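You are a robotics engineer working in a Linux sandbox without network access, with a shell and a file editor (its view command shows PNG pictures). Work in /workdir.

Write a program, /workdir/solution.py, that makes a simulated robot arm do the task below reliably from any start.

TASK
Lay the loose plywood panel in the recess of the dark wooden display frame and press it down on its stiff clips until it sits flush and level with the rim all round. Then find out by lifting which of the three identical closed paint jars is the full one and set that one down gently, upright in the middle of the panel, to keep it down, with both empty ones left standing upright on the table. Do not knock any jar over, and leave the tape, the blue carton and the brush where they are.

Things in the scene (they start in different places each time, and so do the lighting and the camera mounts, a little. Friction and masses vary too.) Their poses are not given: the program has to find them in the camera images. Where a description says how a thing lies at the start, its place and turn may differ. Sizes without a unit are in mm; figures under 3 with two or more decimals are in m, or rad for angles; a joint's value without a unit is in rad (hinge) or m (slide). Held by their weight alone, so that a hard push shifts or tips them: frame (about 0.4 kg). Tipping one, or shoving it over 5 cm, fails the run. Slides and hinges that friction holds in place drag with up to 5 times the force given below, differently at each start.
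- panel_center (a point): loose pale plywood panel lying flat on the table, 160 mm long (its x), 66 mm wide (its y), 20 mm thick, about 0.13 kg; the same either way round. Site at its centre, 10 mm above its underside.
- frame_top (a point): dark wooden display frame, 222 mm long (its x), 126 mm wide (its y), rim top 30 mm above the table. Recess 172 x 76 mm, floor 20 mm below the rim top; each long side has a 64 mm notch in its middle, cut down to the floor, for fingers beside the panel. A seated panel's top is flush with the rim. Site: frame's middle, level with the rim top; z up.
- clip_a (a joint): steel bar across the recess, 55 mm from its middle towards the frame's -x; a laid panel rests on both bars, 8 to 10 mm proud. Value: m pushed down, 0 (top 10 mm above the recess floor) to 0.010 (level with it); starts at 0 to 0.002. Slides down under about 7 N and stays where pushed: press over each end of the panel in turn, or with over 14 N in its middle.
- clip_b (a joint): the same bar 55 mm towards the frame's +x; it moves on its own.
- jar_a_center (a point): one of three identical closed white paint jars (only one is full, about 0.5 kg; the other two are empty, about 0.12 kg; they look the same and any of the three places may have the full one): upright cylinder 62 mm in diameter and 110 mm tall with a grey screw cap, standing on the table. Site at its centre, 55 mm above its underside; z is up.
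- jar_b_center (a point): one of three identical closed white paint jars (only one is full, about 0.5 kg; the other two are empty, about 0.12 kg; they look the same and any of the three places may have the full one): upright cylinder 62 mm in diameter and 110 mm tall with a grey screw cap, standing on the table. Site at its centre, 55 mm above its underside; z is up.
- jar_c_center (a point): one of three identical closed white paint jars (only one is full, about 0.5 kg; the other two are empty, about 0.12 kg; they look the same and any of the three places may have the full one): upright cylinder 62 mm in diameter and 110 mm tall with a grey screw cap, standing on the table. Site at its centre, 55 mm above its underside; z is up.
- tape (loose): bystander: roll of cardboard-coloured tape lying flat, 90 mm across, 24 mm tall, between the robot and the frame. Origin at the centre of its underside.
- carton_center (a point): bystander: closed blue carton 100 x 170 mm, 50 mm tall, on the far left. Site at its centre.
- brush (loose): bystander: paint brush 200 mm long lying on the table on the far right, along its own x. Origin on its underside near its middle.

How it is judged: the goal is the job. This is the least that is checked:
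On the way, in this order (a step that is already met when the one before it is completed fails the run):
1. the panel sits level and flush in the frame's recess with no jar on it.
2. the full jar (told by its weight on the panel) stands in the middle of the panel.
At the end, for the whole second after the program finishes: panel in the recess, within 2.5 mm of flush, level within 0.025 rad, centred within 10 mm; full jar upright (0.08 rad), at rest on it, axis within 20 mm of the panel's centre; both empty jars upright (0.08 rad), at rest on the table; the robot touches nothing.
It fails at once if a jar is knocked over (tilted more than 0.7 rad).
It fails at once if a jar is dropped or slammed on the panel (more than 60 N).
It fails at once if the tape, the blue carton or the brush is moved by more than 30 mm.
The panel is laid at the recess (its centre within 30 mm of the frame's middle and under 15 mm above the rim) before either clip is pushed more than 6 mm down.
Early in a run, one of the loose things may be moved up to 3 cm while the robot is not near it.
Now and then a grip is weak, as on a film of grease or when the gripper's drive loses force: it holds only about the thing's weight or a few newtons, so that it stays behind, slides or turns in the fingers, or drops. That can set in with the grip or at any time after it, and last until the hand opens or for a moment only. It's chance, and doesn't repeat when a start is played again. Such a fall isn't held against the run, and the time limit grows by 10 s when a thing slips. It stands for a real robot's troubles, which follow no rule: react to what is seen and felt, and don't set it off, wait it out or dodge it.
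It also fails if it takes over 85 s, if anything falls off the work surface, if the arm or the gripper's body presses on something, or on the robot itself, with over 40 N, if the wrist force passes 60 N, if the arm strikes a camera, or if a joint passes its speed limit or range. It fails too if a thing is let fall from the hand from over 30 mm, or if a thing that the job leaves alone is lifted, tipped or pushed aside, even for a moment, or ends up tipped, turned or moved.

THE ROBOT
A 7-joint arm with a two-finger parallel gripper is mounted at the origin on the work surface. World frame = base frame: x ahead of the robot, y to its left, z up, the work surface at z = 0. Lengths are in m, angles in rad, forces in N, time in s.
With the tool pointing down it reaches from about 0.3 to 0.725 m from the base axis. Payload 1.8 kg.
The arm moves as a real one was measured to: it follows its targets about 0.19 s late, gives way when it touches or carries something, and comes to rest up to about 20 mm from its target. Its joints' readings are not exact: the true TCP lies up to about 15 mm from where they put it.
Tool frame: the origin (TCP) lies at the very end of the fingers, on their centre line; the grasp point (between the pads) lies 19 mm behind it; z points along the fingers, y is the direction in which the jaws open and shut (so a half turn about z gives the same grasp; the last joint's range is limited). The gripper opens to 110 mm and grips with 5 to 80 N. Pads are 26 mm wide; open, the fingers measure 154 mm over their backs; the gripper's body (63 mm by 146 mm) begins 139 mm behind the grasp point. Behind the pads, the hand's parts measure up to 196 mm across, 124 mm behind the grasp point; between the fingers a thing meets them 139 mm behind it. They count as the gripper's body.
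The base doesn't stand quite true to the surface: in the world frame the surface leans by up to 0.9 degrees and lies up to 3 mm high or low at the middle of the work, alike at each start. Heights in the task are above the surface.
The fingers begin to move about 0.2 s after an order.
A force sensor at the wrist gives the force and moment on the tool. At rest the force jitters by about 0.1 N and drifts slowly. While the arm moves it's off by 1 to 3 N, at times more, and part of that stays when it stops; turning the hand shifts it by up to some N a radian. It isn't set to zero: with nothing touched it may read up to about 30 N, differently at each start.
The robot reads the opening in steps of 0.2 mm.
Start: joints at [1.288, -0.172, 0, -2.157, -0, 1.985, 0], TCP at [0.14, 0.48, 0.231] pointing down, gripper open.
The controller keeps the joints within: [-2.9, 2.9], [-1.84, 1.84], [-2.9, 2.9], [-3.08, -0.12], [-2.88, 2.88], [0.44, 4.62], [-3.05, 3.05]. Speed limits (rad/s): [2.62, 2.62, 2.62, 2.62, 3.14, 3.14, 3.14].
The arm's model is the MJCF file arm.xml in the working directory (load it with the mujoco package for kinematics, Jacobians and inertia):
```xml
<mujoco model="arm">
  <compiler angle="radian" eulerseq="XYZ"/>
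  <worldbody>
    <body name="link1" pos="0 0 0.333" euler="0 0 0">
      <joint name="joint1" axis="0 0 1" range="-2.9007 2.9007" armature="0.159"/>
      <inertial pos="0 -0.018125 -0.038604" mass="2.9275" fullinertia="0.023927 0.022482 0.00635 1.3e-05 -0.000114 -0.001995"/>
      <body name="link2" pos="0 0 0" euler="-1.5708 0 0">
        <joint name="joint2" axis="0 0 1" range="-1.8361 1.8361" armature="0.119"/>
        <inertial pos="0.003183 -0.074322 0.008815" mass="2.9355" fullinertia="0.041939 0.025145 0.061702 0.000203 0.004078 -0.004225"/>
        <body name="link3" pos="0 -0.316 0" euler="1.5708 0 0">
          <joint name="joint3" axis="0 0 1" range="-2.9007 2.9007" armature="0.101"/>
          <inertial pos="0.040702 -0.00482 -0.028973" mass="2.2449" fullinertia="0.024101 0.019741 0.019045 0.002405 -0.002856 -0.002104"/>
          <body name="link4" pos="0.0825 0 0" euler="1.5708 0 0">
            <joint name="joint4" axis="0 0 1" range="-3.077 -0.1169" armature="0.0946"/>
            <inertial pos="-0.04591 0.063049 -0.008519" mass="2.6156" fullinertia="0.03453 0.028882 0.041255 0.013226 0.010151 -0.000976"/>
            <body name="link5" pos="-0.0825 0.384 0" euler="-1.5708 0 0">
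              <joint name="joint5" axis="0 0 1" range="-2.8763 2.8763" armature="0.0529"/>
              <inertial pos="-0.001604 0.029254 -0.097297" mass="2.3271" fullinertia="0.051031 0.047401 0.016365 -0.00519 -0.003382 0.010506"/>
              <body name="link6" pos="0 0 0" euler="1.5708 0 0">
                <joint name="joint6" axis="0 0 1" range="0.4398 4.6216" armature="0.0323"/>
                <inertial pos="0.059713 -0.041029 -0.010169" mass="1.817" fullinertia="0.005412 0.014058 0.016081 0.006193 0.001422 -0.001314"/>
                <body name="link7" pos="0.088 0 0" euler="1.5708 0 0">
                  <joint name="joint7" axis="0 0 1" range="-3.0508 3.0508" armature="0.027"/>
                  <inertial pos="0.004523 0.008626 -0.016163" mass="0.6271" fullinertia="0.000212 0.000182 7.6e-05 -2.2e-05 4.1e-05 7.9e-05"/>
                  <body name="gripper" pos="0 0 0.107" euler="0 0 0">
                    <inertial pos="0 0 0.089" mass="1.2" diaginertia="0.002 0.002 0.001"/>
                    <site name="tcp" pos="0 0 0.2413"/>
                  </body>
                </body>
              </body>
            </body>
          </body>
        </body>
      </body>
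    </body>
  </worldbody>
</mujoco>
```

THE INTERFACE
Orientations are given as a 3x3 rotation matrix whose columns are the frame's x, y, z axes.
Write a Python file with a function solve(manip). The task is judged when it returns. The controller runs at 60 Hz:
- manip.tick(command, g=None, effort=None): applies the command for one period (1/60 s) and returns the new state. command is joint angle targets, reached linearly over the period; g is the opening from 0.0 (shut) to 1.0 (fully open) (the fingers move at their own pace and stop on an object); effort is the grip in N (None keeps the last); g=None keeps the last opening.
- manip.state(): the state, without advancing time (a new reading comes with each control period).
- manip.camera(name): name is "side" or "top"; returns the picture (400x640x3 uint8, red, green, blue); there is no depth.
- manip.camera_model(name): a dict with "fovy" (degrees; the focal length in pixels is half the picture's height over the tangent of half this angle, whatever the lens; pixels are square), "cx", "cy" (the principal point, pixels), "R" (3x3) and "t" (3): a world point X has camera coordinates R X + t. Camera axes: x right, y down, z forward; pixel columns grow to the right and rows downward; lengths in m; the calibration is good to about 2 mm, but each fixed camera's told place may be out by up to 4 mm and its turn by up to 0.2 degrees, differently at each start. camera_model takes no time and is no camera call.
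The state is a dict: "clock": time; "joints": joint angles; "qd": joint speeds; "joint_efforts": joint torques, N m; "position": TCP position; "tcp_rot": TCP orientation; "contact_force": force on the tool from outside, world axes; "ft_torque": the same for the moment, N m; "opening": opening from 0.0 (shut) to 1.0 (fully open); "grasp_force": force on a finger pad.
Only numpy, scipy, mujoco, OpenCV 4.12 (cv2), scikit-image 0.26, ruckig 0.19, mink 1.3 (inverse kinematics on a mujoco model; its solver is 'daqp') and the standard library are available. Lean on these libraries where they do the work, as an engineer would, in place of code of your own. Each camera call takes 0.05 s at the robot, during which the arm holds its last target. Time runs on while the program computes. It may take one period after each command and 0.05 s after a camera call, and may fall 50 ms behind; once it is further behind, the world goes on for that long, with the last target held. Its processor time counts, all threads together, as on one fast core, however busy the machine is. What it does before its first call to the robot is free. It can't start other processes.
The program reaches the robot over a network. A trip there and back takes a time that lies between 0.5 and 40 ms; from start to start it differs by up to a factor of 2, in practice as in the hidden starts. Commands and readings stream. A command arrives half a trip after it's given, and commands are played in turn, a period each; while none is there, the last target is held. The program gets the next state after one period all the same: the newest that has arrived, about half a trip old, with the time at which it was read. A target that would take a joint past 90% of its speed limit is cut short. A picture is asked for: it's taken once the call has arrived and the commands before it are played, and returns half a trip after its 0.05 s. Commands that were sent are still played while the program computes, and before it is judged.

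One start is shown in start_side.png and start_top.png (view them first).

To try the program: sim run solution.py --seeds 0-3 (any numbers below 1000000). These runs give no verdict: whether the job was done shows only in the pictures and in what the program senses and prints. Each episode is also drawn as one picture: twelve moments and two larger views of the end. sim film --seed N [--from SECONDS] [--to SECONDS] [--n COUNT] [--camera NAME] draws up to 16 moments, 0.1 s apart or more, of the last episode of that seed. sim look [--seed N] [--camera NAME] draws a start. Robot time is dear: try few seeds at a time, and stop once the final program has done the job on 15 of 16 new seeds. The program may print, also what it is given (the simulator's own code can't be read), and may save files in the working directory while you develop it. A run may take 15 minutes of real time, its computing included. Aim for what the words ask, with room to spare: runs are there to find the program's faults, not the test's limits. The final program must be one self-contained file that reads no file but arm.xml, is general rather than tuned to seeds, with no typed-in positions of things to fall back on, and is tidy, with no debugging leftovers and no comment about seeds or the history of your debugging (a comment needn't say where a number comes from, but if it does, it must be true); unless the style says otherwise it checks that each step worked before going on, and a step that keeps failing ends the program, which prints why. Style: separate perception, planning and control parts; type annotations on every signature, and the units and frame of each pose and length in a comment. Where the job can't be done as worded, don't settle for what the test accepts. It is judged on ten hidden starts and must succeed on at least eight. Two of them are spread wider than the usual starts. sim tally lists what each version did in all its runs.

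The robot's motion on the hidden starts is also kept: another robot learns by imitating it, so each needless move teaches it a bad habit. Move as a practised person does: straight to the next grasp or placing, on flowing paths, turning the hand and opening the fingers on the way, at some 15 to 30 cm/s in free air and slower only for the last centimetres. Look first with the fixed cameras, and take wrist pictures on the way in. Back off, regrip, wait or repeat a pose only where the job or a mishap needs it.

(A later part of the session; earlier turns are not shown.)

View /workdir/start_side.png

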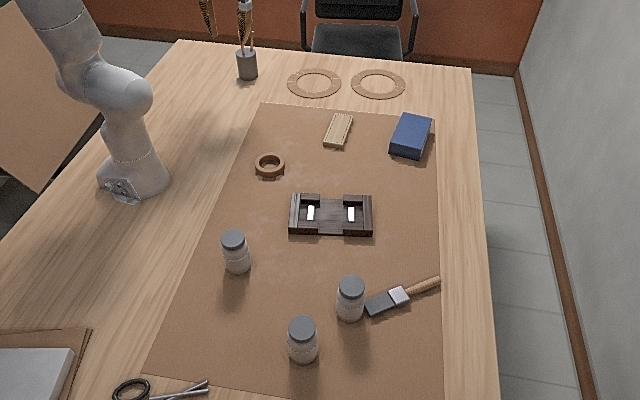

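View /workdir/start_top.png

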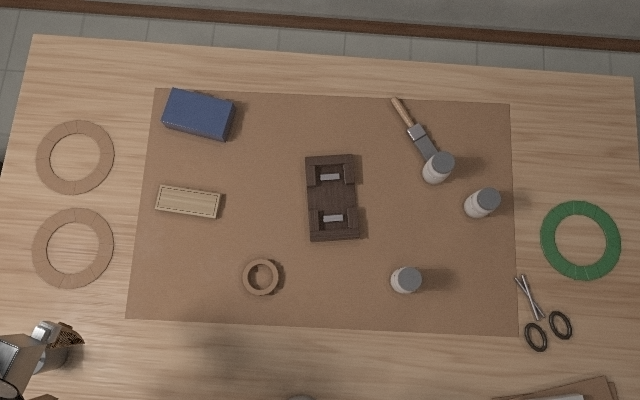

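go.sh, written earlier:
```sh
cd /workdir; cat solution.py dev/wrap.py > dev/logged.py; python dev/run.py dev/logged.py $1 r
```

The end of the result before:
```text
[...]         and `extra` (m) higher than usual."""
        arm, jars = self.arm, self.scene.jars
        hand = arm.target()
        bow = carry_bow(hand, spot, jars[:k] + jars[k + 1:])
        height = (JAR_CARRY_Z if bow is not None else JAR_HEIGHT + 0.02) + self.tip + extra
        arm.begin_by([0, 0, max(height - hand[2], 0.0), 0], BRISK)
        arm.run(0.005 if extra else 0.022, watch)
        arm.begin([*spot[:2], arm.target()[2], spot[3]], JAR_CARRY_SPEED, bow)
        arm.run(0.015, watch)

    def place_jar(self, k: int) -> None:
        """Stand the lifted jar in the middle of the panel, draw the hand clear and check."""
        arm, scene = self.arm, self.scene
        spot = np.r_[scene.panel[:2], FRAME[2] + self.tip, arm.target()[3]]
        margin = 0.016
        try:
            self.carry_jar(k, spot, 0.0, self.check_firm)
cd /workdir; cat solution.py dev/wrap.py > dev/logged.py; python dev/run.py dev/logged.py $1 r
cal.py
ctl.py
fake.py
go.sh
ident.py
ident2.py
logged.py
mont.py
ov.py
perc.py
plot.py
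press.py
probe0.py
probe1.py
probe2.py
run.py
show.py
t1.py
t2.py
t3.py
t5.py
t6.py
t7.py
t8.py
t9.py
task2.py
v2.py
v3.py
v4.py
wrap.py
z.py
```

```bash
cd /workdir && sed -n 1392,1460p solution.py; cat dev/wrap.py dev/run.py dev/show.py
```

```bash
cd /workdir && bash dev/go.sh 133,168,135 2>&1 | tail -60
```

```text
        arm.run(0.015, watch)

    def place_jar(self, k: int) -> None:
        """Stand the lifted jar in the middle of the panel, draw the hand clear and check."""
        arm, scene = self.arm, self.scene
        spot = np.r_[scene.panel[:2], FRAME[2] + self.tip, arm.target()[3]]
        margin = 0.016
        try:
            self.carry_jar(k, spot, 0.0, self.check_firm)
        except Mishap as mishap:
            arm.brake()
            self.check_hanging(0.35)
            print(f"{mishap}, but it still hangs: carrying it higher")
            self.carry_jar(k, spot, 0.035, partial(self.check_hanging, 0.7))
            margin += 0.035
        if not arm.lower(spot, 0.006, margin):
            print("the jar slid in the fingers as it was set down")
        self.release(JAR_GAP)
        self.jar_in_hand = None
        scene.jars[k] = np.r_[spot[:2], FRAME[2], 0, 0, 0]
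        self.rise(FRAME[2] + OVER_JARS_Z)
        if not self.track_jar(self.pause_and_look(), k):
            raise Mishap("the jar is not to be seen on the panel")
        miss = math.dist(scene.jars[k][:2], spot[:2])
        if miss > 0.012:
            raise Mishap(f"the jar stands {1000 * miss:.0f} mm from the panel's middle")
        print(f"done: the full jar stands {1000 * miss:.0f} mm from the panel's middle")

    def recover_jars(self) -> None:
        """Let go and find the jar again: from where the hand is, unless it is out of sight."""
        arm, scene = self.arm, self.scene
        self.let_go()
        if self.jar_in_hand is not None:
            scene.jars[self.jar_in_hand] = self.standing_at(arm.pose())
            self.jar_in_hand = None
        nearest = int(np.argmin([math.dist(jar[:2], arm.pose()[:2]) for jar in scene.jars]))
        for height in (0.0, OVER_JARS_Z + scene.jars[nearest][2]):
            self.rise(height)
            picture = self.pause_and_look()
            if [self.track_jar(picture, k) for k in range(3)][nearest]:
                return
        pictures = self.stand_aside()
        found = [locate(pictures, jar_shape, self.standing_at(jar), SLIDES, 0.016).value
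                 for jar in find_jars(*pictures)]
        if len(found) < 3:
            raise Mishap("fewer than three jars are standing upright")
        scene.jars = list(min(itertools.permutations(found),
                              key=lambda jars: np.linalg.norm(np.subtract(jars, scene.jars), axis=1).sum()))

    def standing_at(self, xy: Array) -> Array:
        """Body pose of a jar at this place: on the frame if it is over it, or else on the table."""
        offset = (xy[:2] - self.scene.frame[:2]) @ body_rotation(self.scene.frame)[:2, :2]
        return np.r_[xy[:2], FRAME[2] * np.all(abs(offset) < FRAME[:2] / 2), 0, 0, 0]


def solve(manip: Any) -> None:
    try:
        Job(manip, Kinematics()).run()
    except Failure as failure:
        print(f"giving up: {failure}")

import pickle as _pk, time as _tm, traceback as _tb
_solve=solve; _L=dict(log=[],pics=[],ev=[],fits=[]); _G={}
def _hook(cls,name,post):
    f=getattr(cls,name)
    def g(self,*a,**k):
        t=self.manip.state()["clock"] if hasattr(self,"manip") else 0
        r=f(self,*a,**k); post(self,t,r,*a); return r
    setattr(cls,name,g)
def _ev(name,**k): _L["ev"].append(dict(k,name=name,t=_G["m"].state()["clock"]))
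_hook(Arm,"step",lambda s,t,r:_L["log"].append(dict(s.state,wanted=s.goal+s.ahead[:1].sum(0),reading=s.reading(),pose=s.pose(),push=s.push,F=s.force(1),trim=s.trim,gcmd=s.opening,load=s.load)))
_hook(Job,"look",lambda s,t,r,*a:_L["pics"].append(dict(t=t,name=a[0] if a else "side",rgb=r.rgb.astype(np.uint8),state=s.arm.state,reading=s.arm.reading(),pose=s.arm.pose())))
_hook(Job,"first_look",lambda s,t,r:_L.update(table=(TABLE_AXES,TABLE_ORIGIN),cams={k:vars(c) for k,c in r.cameras.items()},frame=r.frame,panel=r.panel,jars=list(r.jars)))
_hook(Arm,"lower",lambda s,t,r,*a:_ev("lower",touched=r,aim=np.array(a[0]),pose=s.pose(),reading=s.reading(),q=s.state["joints"],F=s.force(2)))
_hook(Arm,"press",lambda s,t,r,*a:_ev("press",r=r,pose=s.pose(),reading=s.reading(),q=s.state["joints"],F=s.force(2)))
_loc=locate
def locate(p,shape,pose,*a):
    r=_loc(p,shape,pose,*a); _L["fits"].append(dict(pic=len(_L["pics"])-1,shape=getattr(shape,"__name__","finger"),start=pose.copy(),value=r.value.copy(),support=r.support)); return r
def solve(manip):
    _G["m"]=manip
    try: _solve(manip)
    except Exception: print(_tb.format_exc())
    _L["end"]={c:manip.camera(c) for c in("top","side")}
    fn="/workdir/data/tmp_%d.pkl"%_tm.time_ns(); _pk.dump(_L,open(fn,"wb")); print("SAVED",fn)
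import subprocess,sys,re,os
prog,seeds,tag=sys.argv[1:4]
o=subprocess.run(["sim","run",prog,"--seeds",seeds]+sys.argv[4:],capture_output=True,text=True)
s=None
for l in (o.stdout+o.stderr).splitlines():
    m=re.match(r"seed (\d+)",l)
    if m: s=m.group(1)
    m=re.search(r"SAVED (\S+)",l)
    if m: os.rename(m.group(1),f"/workdir/data/{tag}_{s}.pkl")
    elif "drawn, pic" not in l and "printed:" not in l: print(l.replace("peaks (forces smoothed over 0.04 s; joint_speed as a share of its limit)",""))
import sys,pickle; sys.path[:0]=[".","dev"]
import numpy as np
from plot import plot
np.set_printoptions(precision=1,suppress=True,linewidth=200)
d=pickle.load(open(f"data/r_{sys.argv[1]}.pkl","rb")); t0,t1=(map(float,sys.argv[2:4]) if len(sys.argv)>3 else (0,99))
L=[l for l in d["log"] if t0<l["clock"]<t1]; g=lambda k:np.array([s[k] for s in L]); n=6; e=g("reading")[n:]-g("wanted")[:-n]
t=g("clock"); sp=np.linalg.norm(np.gradient(g("reading")[:,:3],t,axis=0),axis=1)
plot(t[n:],[("err",(e[:,:3]*1e3).clip(-12,12)),("z",g("pose")[n:,2].clip(0,.1)*1e3),("F",np.c_[g("contact_force")-d["log"][0]["contact_force"],g("push")][n:]),("Fz",(g("contact_force")-d["log"][0]["contact_force"])[n:,2].clip(-8,8)),("speed",sp[n:]),("open",np.c_[g("opening")*110,g("grasp_force")][n:])],"pics/plot.png")
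ev=[(e["t"],e["name"],*[f"{k}={np.array(e[k])*(1 if k=='F' else 1e3)}" for k in("aim","pose","F") if k in e],e.get("touched","")) for e in d["ev"]]
ev+=[(d["pics"][f["pic"]]["t"],f["shape"],f["start"]*1e3,(f["value"]-f["start"])*1e3,"%.2f"%f["support"]) for f in d["fits"] if f["pic"]>=0]
for e in sorted(ev,key=lambda e:e[0]):
    if t0<e[0]<t1: print("%.2f"%e[0],*e[1:])
```

```text
seed 133: ran (26.03 s, 0.28 s of it while the program computed)
  : {'wrist_N': 43.88, 'joint_speed': 0.34}
    pressed in its middle, the panel sank 9.1 mm
    jar 1 pulls with 1.4 N
    jar 2 pulls with 0.9 N
    jar 3 pulls with 5.1 N
    done: the full jar stands 2 mm from the panel's middle
seed 168: ran (18.34 s, 0.29 s of it while the program computed)
  : {'wrist_N': 43.74, 'joint_speed': 0.4}
    pressed in its middle, the panel sank 8.5 mm
    jar 2 pulls with 5.4 N
    done: the full jar stands 3 mm from the panel's middle
seed 135: ran (31.18 s, 0.27 s of it while the program computed)
  : {'wrist_N': 43.48, 'joint_speed': 0.44}
    pressed in its middle, the panel sank 9.3 mm
    jar 2 pulls with -0.3 N
    trying to stand the full jar on the panel: the grip on the jar was too weak to weigh it
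    jar 2 pulls with 0.8 N
    trying to stand the full jar on the panel: the grip on the jar was too weak to weigh it
    jar 2 pulls with 0.9 N
    trying to stand the full jar on the panel: the jar may not have left the table
    jar 2 pulls with 0.7 N
    jar 3 pulls with 5.0 N
    done: the full jar stands 2 mm from the panel's middle
3 run
```

```bash
cd /workdir && python dev/show.py 135 10 26
```

View /workdir/pics/plot.png

```text
12.32 finger [ 678.2 -178.5   66.   335.1    0.     0. ] [ 0.  -0.7  0.   0.   0.   0. ] 0.68
12.32 jar_shape [ 326.4 -332.1    0.     0.     0.     0. ] [-0.1  0.   0.   0.   0.   0. ] 0.90
12.32 jar_shape [ 484.  -353.5    0.     0.     0.     0. ] [0.  0.1 0.  0.  0.  0. ] 0.76
12.32 jar_shape [ 484.  -353.5    0.     0.     0.     0. ] [0.  0.1 0.  0.  0.  0. ] 0.76
12.32 jar_shape [ 678.2 -178.7    0.     0.     0.     0. ] [-0.   0.1  0.   0.   0.   0. ] 0.81
12.32 jar_shape [ 678.2 -178.7   23.9    0.     0.     0. ] [ 0. -0.  0.  0.  0.  0.] 0.47
13.38 lower aim=[ 677.4 -177.7   42.   336.1] pose=[ 677.5 -178.6   39.3  335.3] F=[ 0.3 -0.3 -0.1] False
13.72 finger [ 677.5 -178.2   39.   335.7    0.     0. ] [-0.1 -0.5  0.   0.   0.   0. ] 0.58
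13.72 jar_shape [ 326.3 -332.1    0.     0.     0.     0. ] [-0.3 -0.   0.   0.   0.   0. ] 0.92
13.72 jar_shape [ 677.5 -178.5    0.     0.     0.     0. ] [-0.4  2.5  0.   0.   0.   0. ] 0.96
13.72 jar_shape [ 484.  -353.4    0.     0.     0.     0. ] [0.3 0.3 0.  0.  0.  0. ] 0.81
13.72 jar_shape [ 484.  -353.4    0.     0.     0.     0. ] [0.3 0.3 0.  0.  0.  0. ] 0.81
15.12 finger [ 678.3 -175.6   64.8  338.3    0.     0. ] [-0.4 -1.   0.   0.   0.   0. ] 0.60
15.12 jar_shape [ 326.  -332.1    0.     0.     0.     0. ] [0.3 0.  0.  0.  0.  0. ] 0.90
15.12 jar_shape [ 484.3 -353.2    0.     0.     0.     0. ] [-0.3 -0.3  0.   0.   0.   0. ] 0.83
15.12 jar_shape [ 484.3 -353.2    0.     0.     0.     0. ] [-0.3 -0.3  0.   0.   0.   0. ] 0.83
15.12 jar_shape [ 678.1 -175.5    0.     0.     0.     0. ] [0. 0. 0. 0. 0. 0.] 0.48
15.12 jar_shape [ 678.1 -175.5   22.5    0.     0.     0. ] [0. 0. 0. 0. 0. 0.] 0.57
16.18 lower aim=[ 677.5 -175.9   42.   335.7] pose=[ 677.2 -175.5   39.4  338. ] F=[-0.6 -0.5  0.9] False
16.51 finger [ 677.2 -175.5   39.3  338.     0.     0. ] [-0.4 -0.5  0.   0.   0.   0. ] 0.61
16.51 jar_shape [ 326.3 -332.     0.     0.     0.     0. ] [ 0.3 -0.2  0.   0.   0.   0. ] 0.88
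16.51 jar_shape [ 677.2 -175.5    0.     0.     0.     0. ] [-0.8  3.1  0.   0.   0.   0. ] 0.84
16.51 jar_shape [ 677.2 -175.5    0.     0.     0.     0. ] [-0.8  3.1  0.   0.   0.   0. ] 0.84
16.51 jar_shape [ 484.  -353.5    0.     0.     0.     0. ] [0.2 0.2 0.  0.  0.  0. ] 0.80
16.51 jar_shape [ 484.  -353.5    0.     0.     0.     0. ] [0.2 0.2 0.  0.  0.  0. ] 0.80
17.91 finger [ 677.9 -172.8   65.   335.4    0.     0. ] [ 0.4 -0.2  0.   0.   0.   0. ] 0.71
17.91 jar_shape [ 326.6 -332.2    0.     0.     0.     0. ] [-0.1  0.2  0.   0.   0.   0. ] 0.92
17.91 jar_shape [ 484.2 -353.3    0.     0.     0.     0. ] [-0.3 -0.2  0.   0.   0.   0. ] 0.77
17.91 jar_shape [ 484.2 -353.3    0.     0.     0.     0. ] [-0.3 -0.2  0.   0.   0.   0. ] 0.77
17.91 jar_shape [ 677.9 -172.8    0.     0.     0.     0. ] [-0.  0.  0.  0.  0.  0.] 0.34
17.91 jar_shape [ 677.9 -172.8   22.8    0.     0.     0. ] [-0.1  0.   0.   0.   0.   0. ] 0.48
18.93 lower aim=[ 677.  -172.4   41.9  338. ] pose=[ 677.2 -172.8   40.5  335.4] F=[-0.9  0.4  2.7] False
19.37 finger [ 676.  -172.5   34.8  335.4    0.     0. ] [ 0.8 -1.   0.   0.   0.   0. ] 0.68
19.37 jar_shape [ 326.5 -332.     0.     0.     0.     0. ] [ 0.1 -0.1  0.   0.   0.   0. ] 0.94
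19.37 jar_shape [ 676.5 -172.4    0.     0.     0.     0. ] [-2.  3.  0.  0.  0.  0.] 0.92
19.37 jar_shape [ 483.9 -353.5    0.     0.     0.     0. ] [0.2 0.1 0.  0.  0.  0. ] 0.76
19.37 jar_shape [ 483.9 -353.5    0.     0.     0.     0. ] [0.2 0.1 0.  0.  0.  0. ] 0.76
20.77 finger [ 675.8 -169.7   64.4  337.     0.     0. ] [-0.1 -0.2  0.   0.   0.   0. ] 0.64
20.77 jar_shape [ 326.5 -332.     0.     0.     0.     0. ] [-0.1  0.   0.   0.   0.   0. ] 0.93
20.77 jar_shape [ 484.1 -353.4    0.     0.     0.     0. ] [0.1 0.1 0.  0.  0.  0. ] 0.77
20.77 jar_shape [ 484.1 -353.4    0.     0.     0.     0. ] [0.1 0.1 0.  0.  0.  0. ] 0.77
20.77 jar_shape [ 675.8 -169.8    0.     0.     0.     0. ] [-0.  0.  0.  0.  0.  0.] 0.47
20.77 jar_shape [ 675.8 -169.8   22.3    0.     0.     0. ] [0. 0. 0. 0. 0. 0.] 0.58
21.64 lower aim=[ 674.9 -169.4   41.9  335.4] pose=[ 674.3 -169.6   40.1  337. ] F=[-1.7  0.7  5.1] True
25.57 finger [ 485.2 -353.1   59.9  335.7    0.     0. ] [-2.3  3.7  0.   0.   0.   0. ] 0.69
25.57 jar_shape [ 326.4 -332.     0.     0.     0.     0. ] [-0.3 -0.3  0.   0.   0.   0. ] 0.80
25.57 jar_shape [ 326.4 -332.     0.     0.     0.     0. ] [-0.3 -0.3  0.   0.   0.   0. ] 0.80
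25.57 jar_shape [ 674.5 -169.4    0.     0.     0.     0. ] [-1.2  2.6  0.   0.   0.   0. ] 0.89
25.57 jar_shape [ 485.1 -352.9    0.     0.     0.     0. ] [0. 0. 0. 0. 0. 0.] 0.50
25.57 jar_shape [ 485.1 -352.9   18.6    0.     0.     0. ] [-0. -0.  0.  0.  0.  0.] 0.42
```

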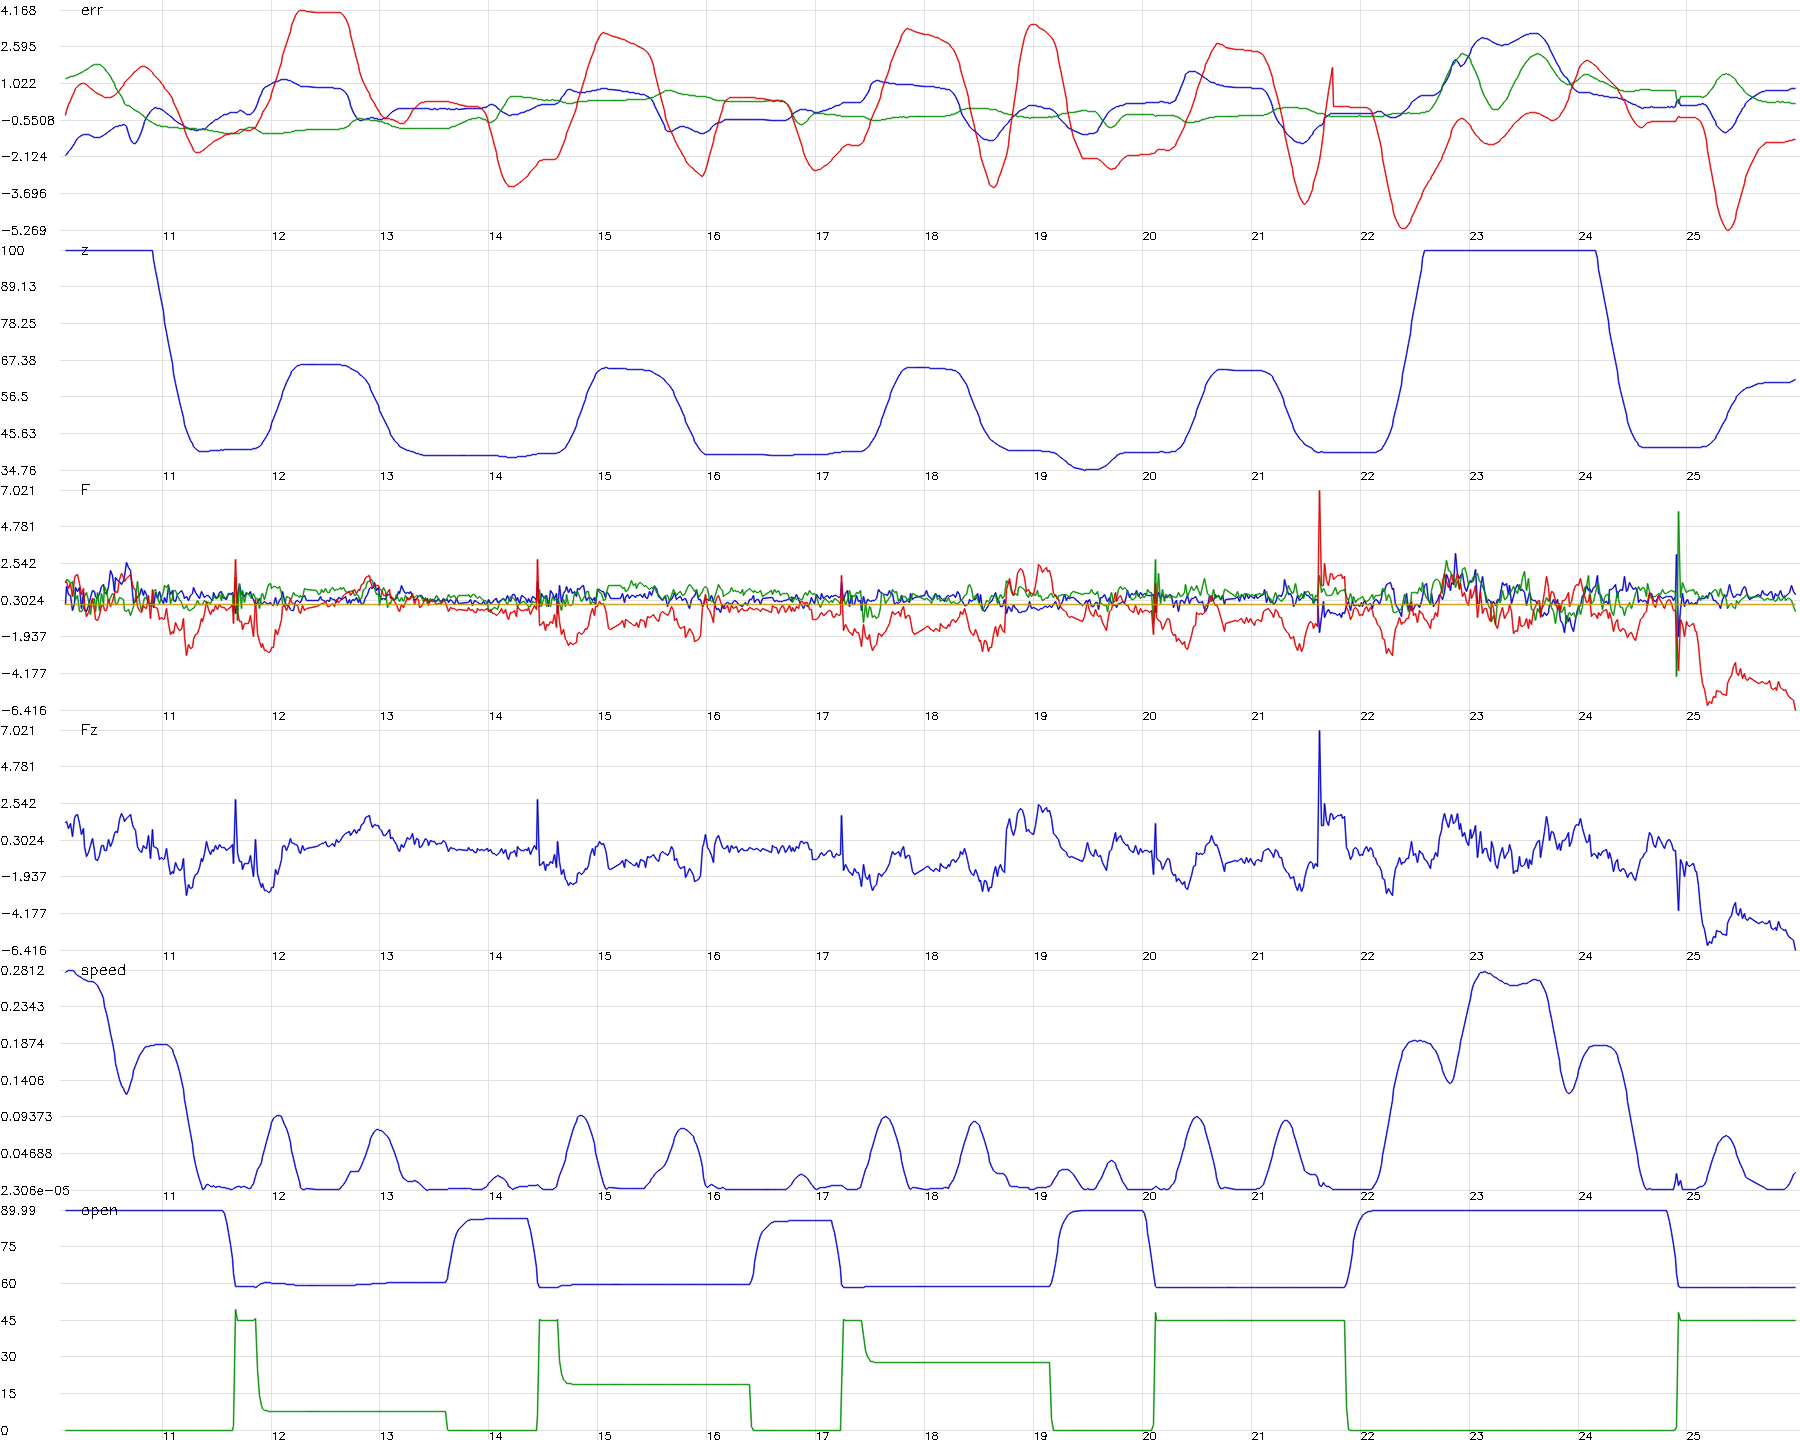

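```bash
cd /workdir && ls data/r_*.pkl | tr '\n' ' '; cat > dev/t10.py <<'E'
import sys,pickle,glob; sys.path[:0]=[".","dev"]
import numpy as np, solution as S
for fn in sorted(glob.glob("data/r_*.pkl")):
    d=pickle.load(open(fn,"rb"))
    if "cams" not in d: continue
    cam=S.Camera(**d["cams"]["side"])
    F=d["fits"]
    for a,b in zip(F,F[1:]):
        if a["shape"]==b["shape"]=="jar_shape" and a["pic"]==b["pic"]>=0 and np.allclose(a["start"][:2],b["start"][:2]) and b["start"][2]-a["start"][2]>0.008:
            p=d["pics"][a["pic"]]; pic=S.Picture(cam,p["rgb"]); hand=np.r_[p["pose"],0,0]
            pic=pic.without([S.placed(hand,s) for s in S.hand_solids(p["state"]["opening"]*.11)])
            eye=cam.eye[:2]
            pic=pic.without([S.jar_solid(j) for j in d["jars"] if np.linalg.norm(j[:2]-eye)<np.linalg.norm(hand[:2]-eye)-0.045])
            out=[]
            for sp,reach in((S.SLIDES,0.002),(S.SLIDES,0.004),(S.SLIDES,0.006)):
                f=[S.locate([pic],S.jar_shape,x["start"],sp,reach) for x in(a,b)]
                out.append("%.2f %.2f (%.0f %.0f)"%(f[0].support,f[1].support,*[1e3*np.linalg.norm(g.value-x["start"]) for g,x in zip(f,(a,b))]))
            print(fn[7:-4],"%.1f"%p["t"],"grip %.0f"%p["state"]["grasp_force"],"old %.2f %.2f |"%(a["support"],b["support"])," | ".join(out))
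E
python dev/t10.py
```

```text
data/r_105.pkl data/r_108.pkl data/r_12.pkl data/r_130.pkl data/r_133.pkl data/r_135.pkl data/r_16.pkl data/r_167.pkl data/r_168.pkl 105 11.6 grip 45 old 0.55 0.60 | 0.63 0.83 (4 2) | 0.66 0.83 (8 2) | 0.58 0.83 (8 2)
105 16.3 grip 45 old 0.36 0.67 | 0.38 0.65 (9 1) | 0.38 0.59 (11 2) | 0.64 0.59 (14 2)
108 12.5 grip 45 old 0.35 0.55 | 0.39 0.70 (6 4) | 0.55 0.70 (10 4) | 0.51 0.70 (10 4)
108 17.0 grip 45 old 0.45 0.47 | 0.55 0.62 (3 4) | 0.61 0.62 (7 4) | 0.58 0.62 (8 4)
108 21.2 grip 45 old 0.43 0.53 | 0.53 0.60 (2 1) | 0.53 0.60 (2 1) | 0.63 0.60 (7 1)
12 12.3 grip 45 old 0.46 0.63 | 0.43 0.81 (8 6) | 0.45 0.81 (8 6) | 0.46 0.81 (8 6)
12 16.6 grip 37 old 0.36 0.56 | 0.43 0.92 (7 5) | 0.39 0.95 (7 5) | 0.97 0.95 (18 5)
12 21.3 grip 45 old 0.45 0.71 | 1.00 1.00 (16 5) | 1.00 1.00 (16 5) | 1.00 1.00 (16 5)
130 11.6 grip 45 old 0.56 0.65 | 0.51 0.62 (3 2) | 0.60 0.59 (10 1) | 0.66 0.59 (10 1)
130 16.1 grip 45 old 0.46 0.61 | 0.57 0.69 (4 3) | 0.61 0.69 (4 3) | 0.48 0.69 (5 3)
130 20.7 grip 45 old 0.52 0.46 | 0.60 0.59 (7 3) | 0.59 0.53 (6 7) | 0.59 0.53 (6 7)
133 12.0 grip 45 old 0.49 0.70 | 0.48 0.78 (1 3) | 0.41 0.78 (11 3) | 0.46 0.78 (11 3)
133 16.4 grip 45 old 0.44 0.58 | 0.52 0.80 (7 3) | 0.62 0.80 (7 3) | 0.56 0.80 (10 3)
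133 20.6 grip 45 old 0.46 0.66 | 0.65 0.73 (10 4) | 0.69 0.75 (11 4) | 0.72 0.75 (13 4)
135 12.3 grip 7 old 0.81 0.47 | 0.93 0.90 (3 12) | 0.93 0.87 (3 13) | 0.93 0.88 (3 12)
135 15.1 grip 19 old 0.48 0.57 | 0.47 0.61 (1 6) | 0.44 0.62 (5 7) | 0.51 0.62 (13 7)
135 17.9 grip 28 old 0.34 0.48 | 0.36 0.71 (4 4) | 0.48 0.71 (8 4) | 0.47 0.71 (8 4)
135 20.8 grip 45 old 0.47 0.58 | 0.57 0.76 (7 5) | 0.53 0.76 (6 5) | 0.53 0.76 (6 5)
135 25.6 grip 45 old 0.50 0.42 | 0.52 0.54 (5 6) | 0.54 0.52 (5 6) | 0.54 0.52 (5 6)
16 11.9 grip 45 old 0.43 0.94 | 0.87 0.91 (14 1) | 0.95 0.91 (14 1) | 0.90 0.91 (15 1)
167 12.6 grip 45 old 0.35 0.63 | 0.97 0.95 (17 4) | 0.97 0.95 (18 4) | 0.97 0.95 (17 4)
168 12.2 grip 45 old 0.55 0.83 | 0.58 0.86 (5 2) | 0.77 0.86 (12 2) | 0.88 0.86 (13 2)
```

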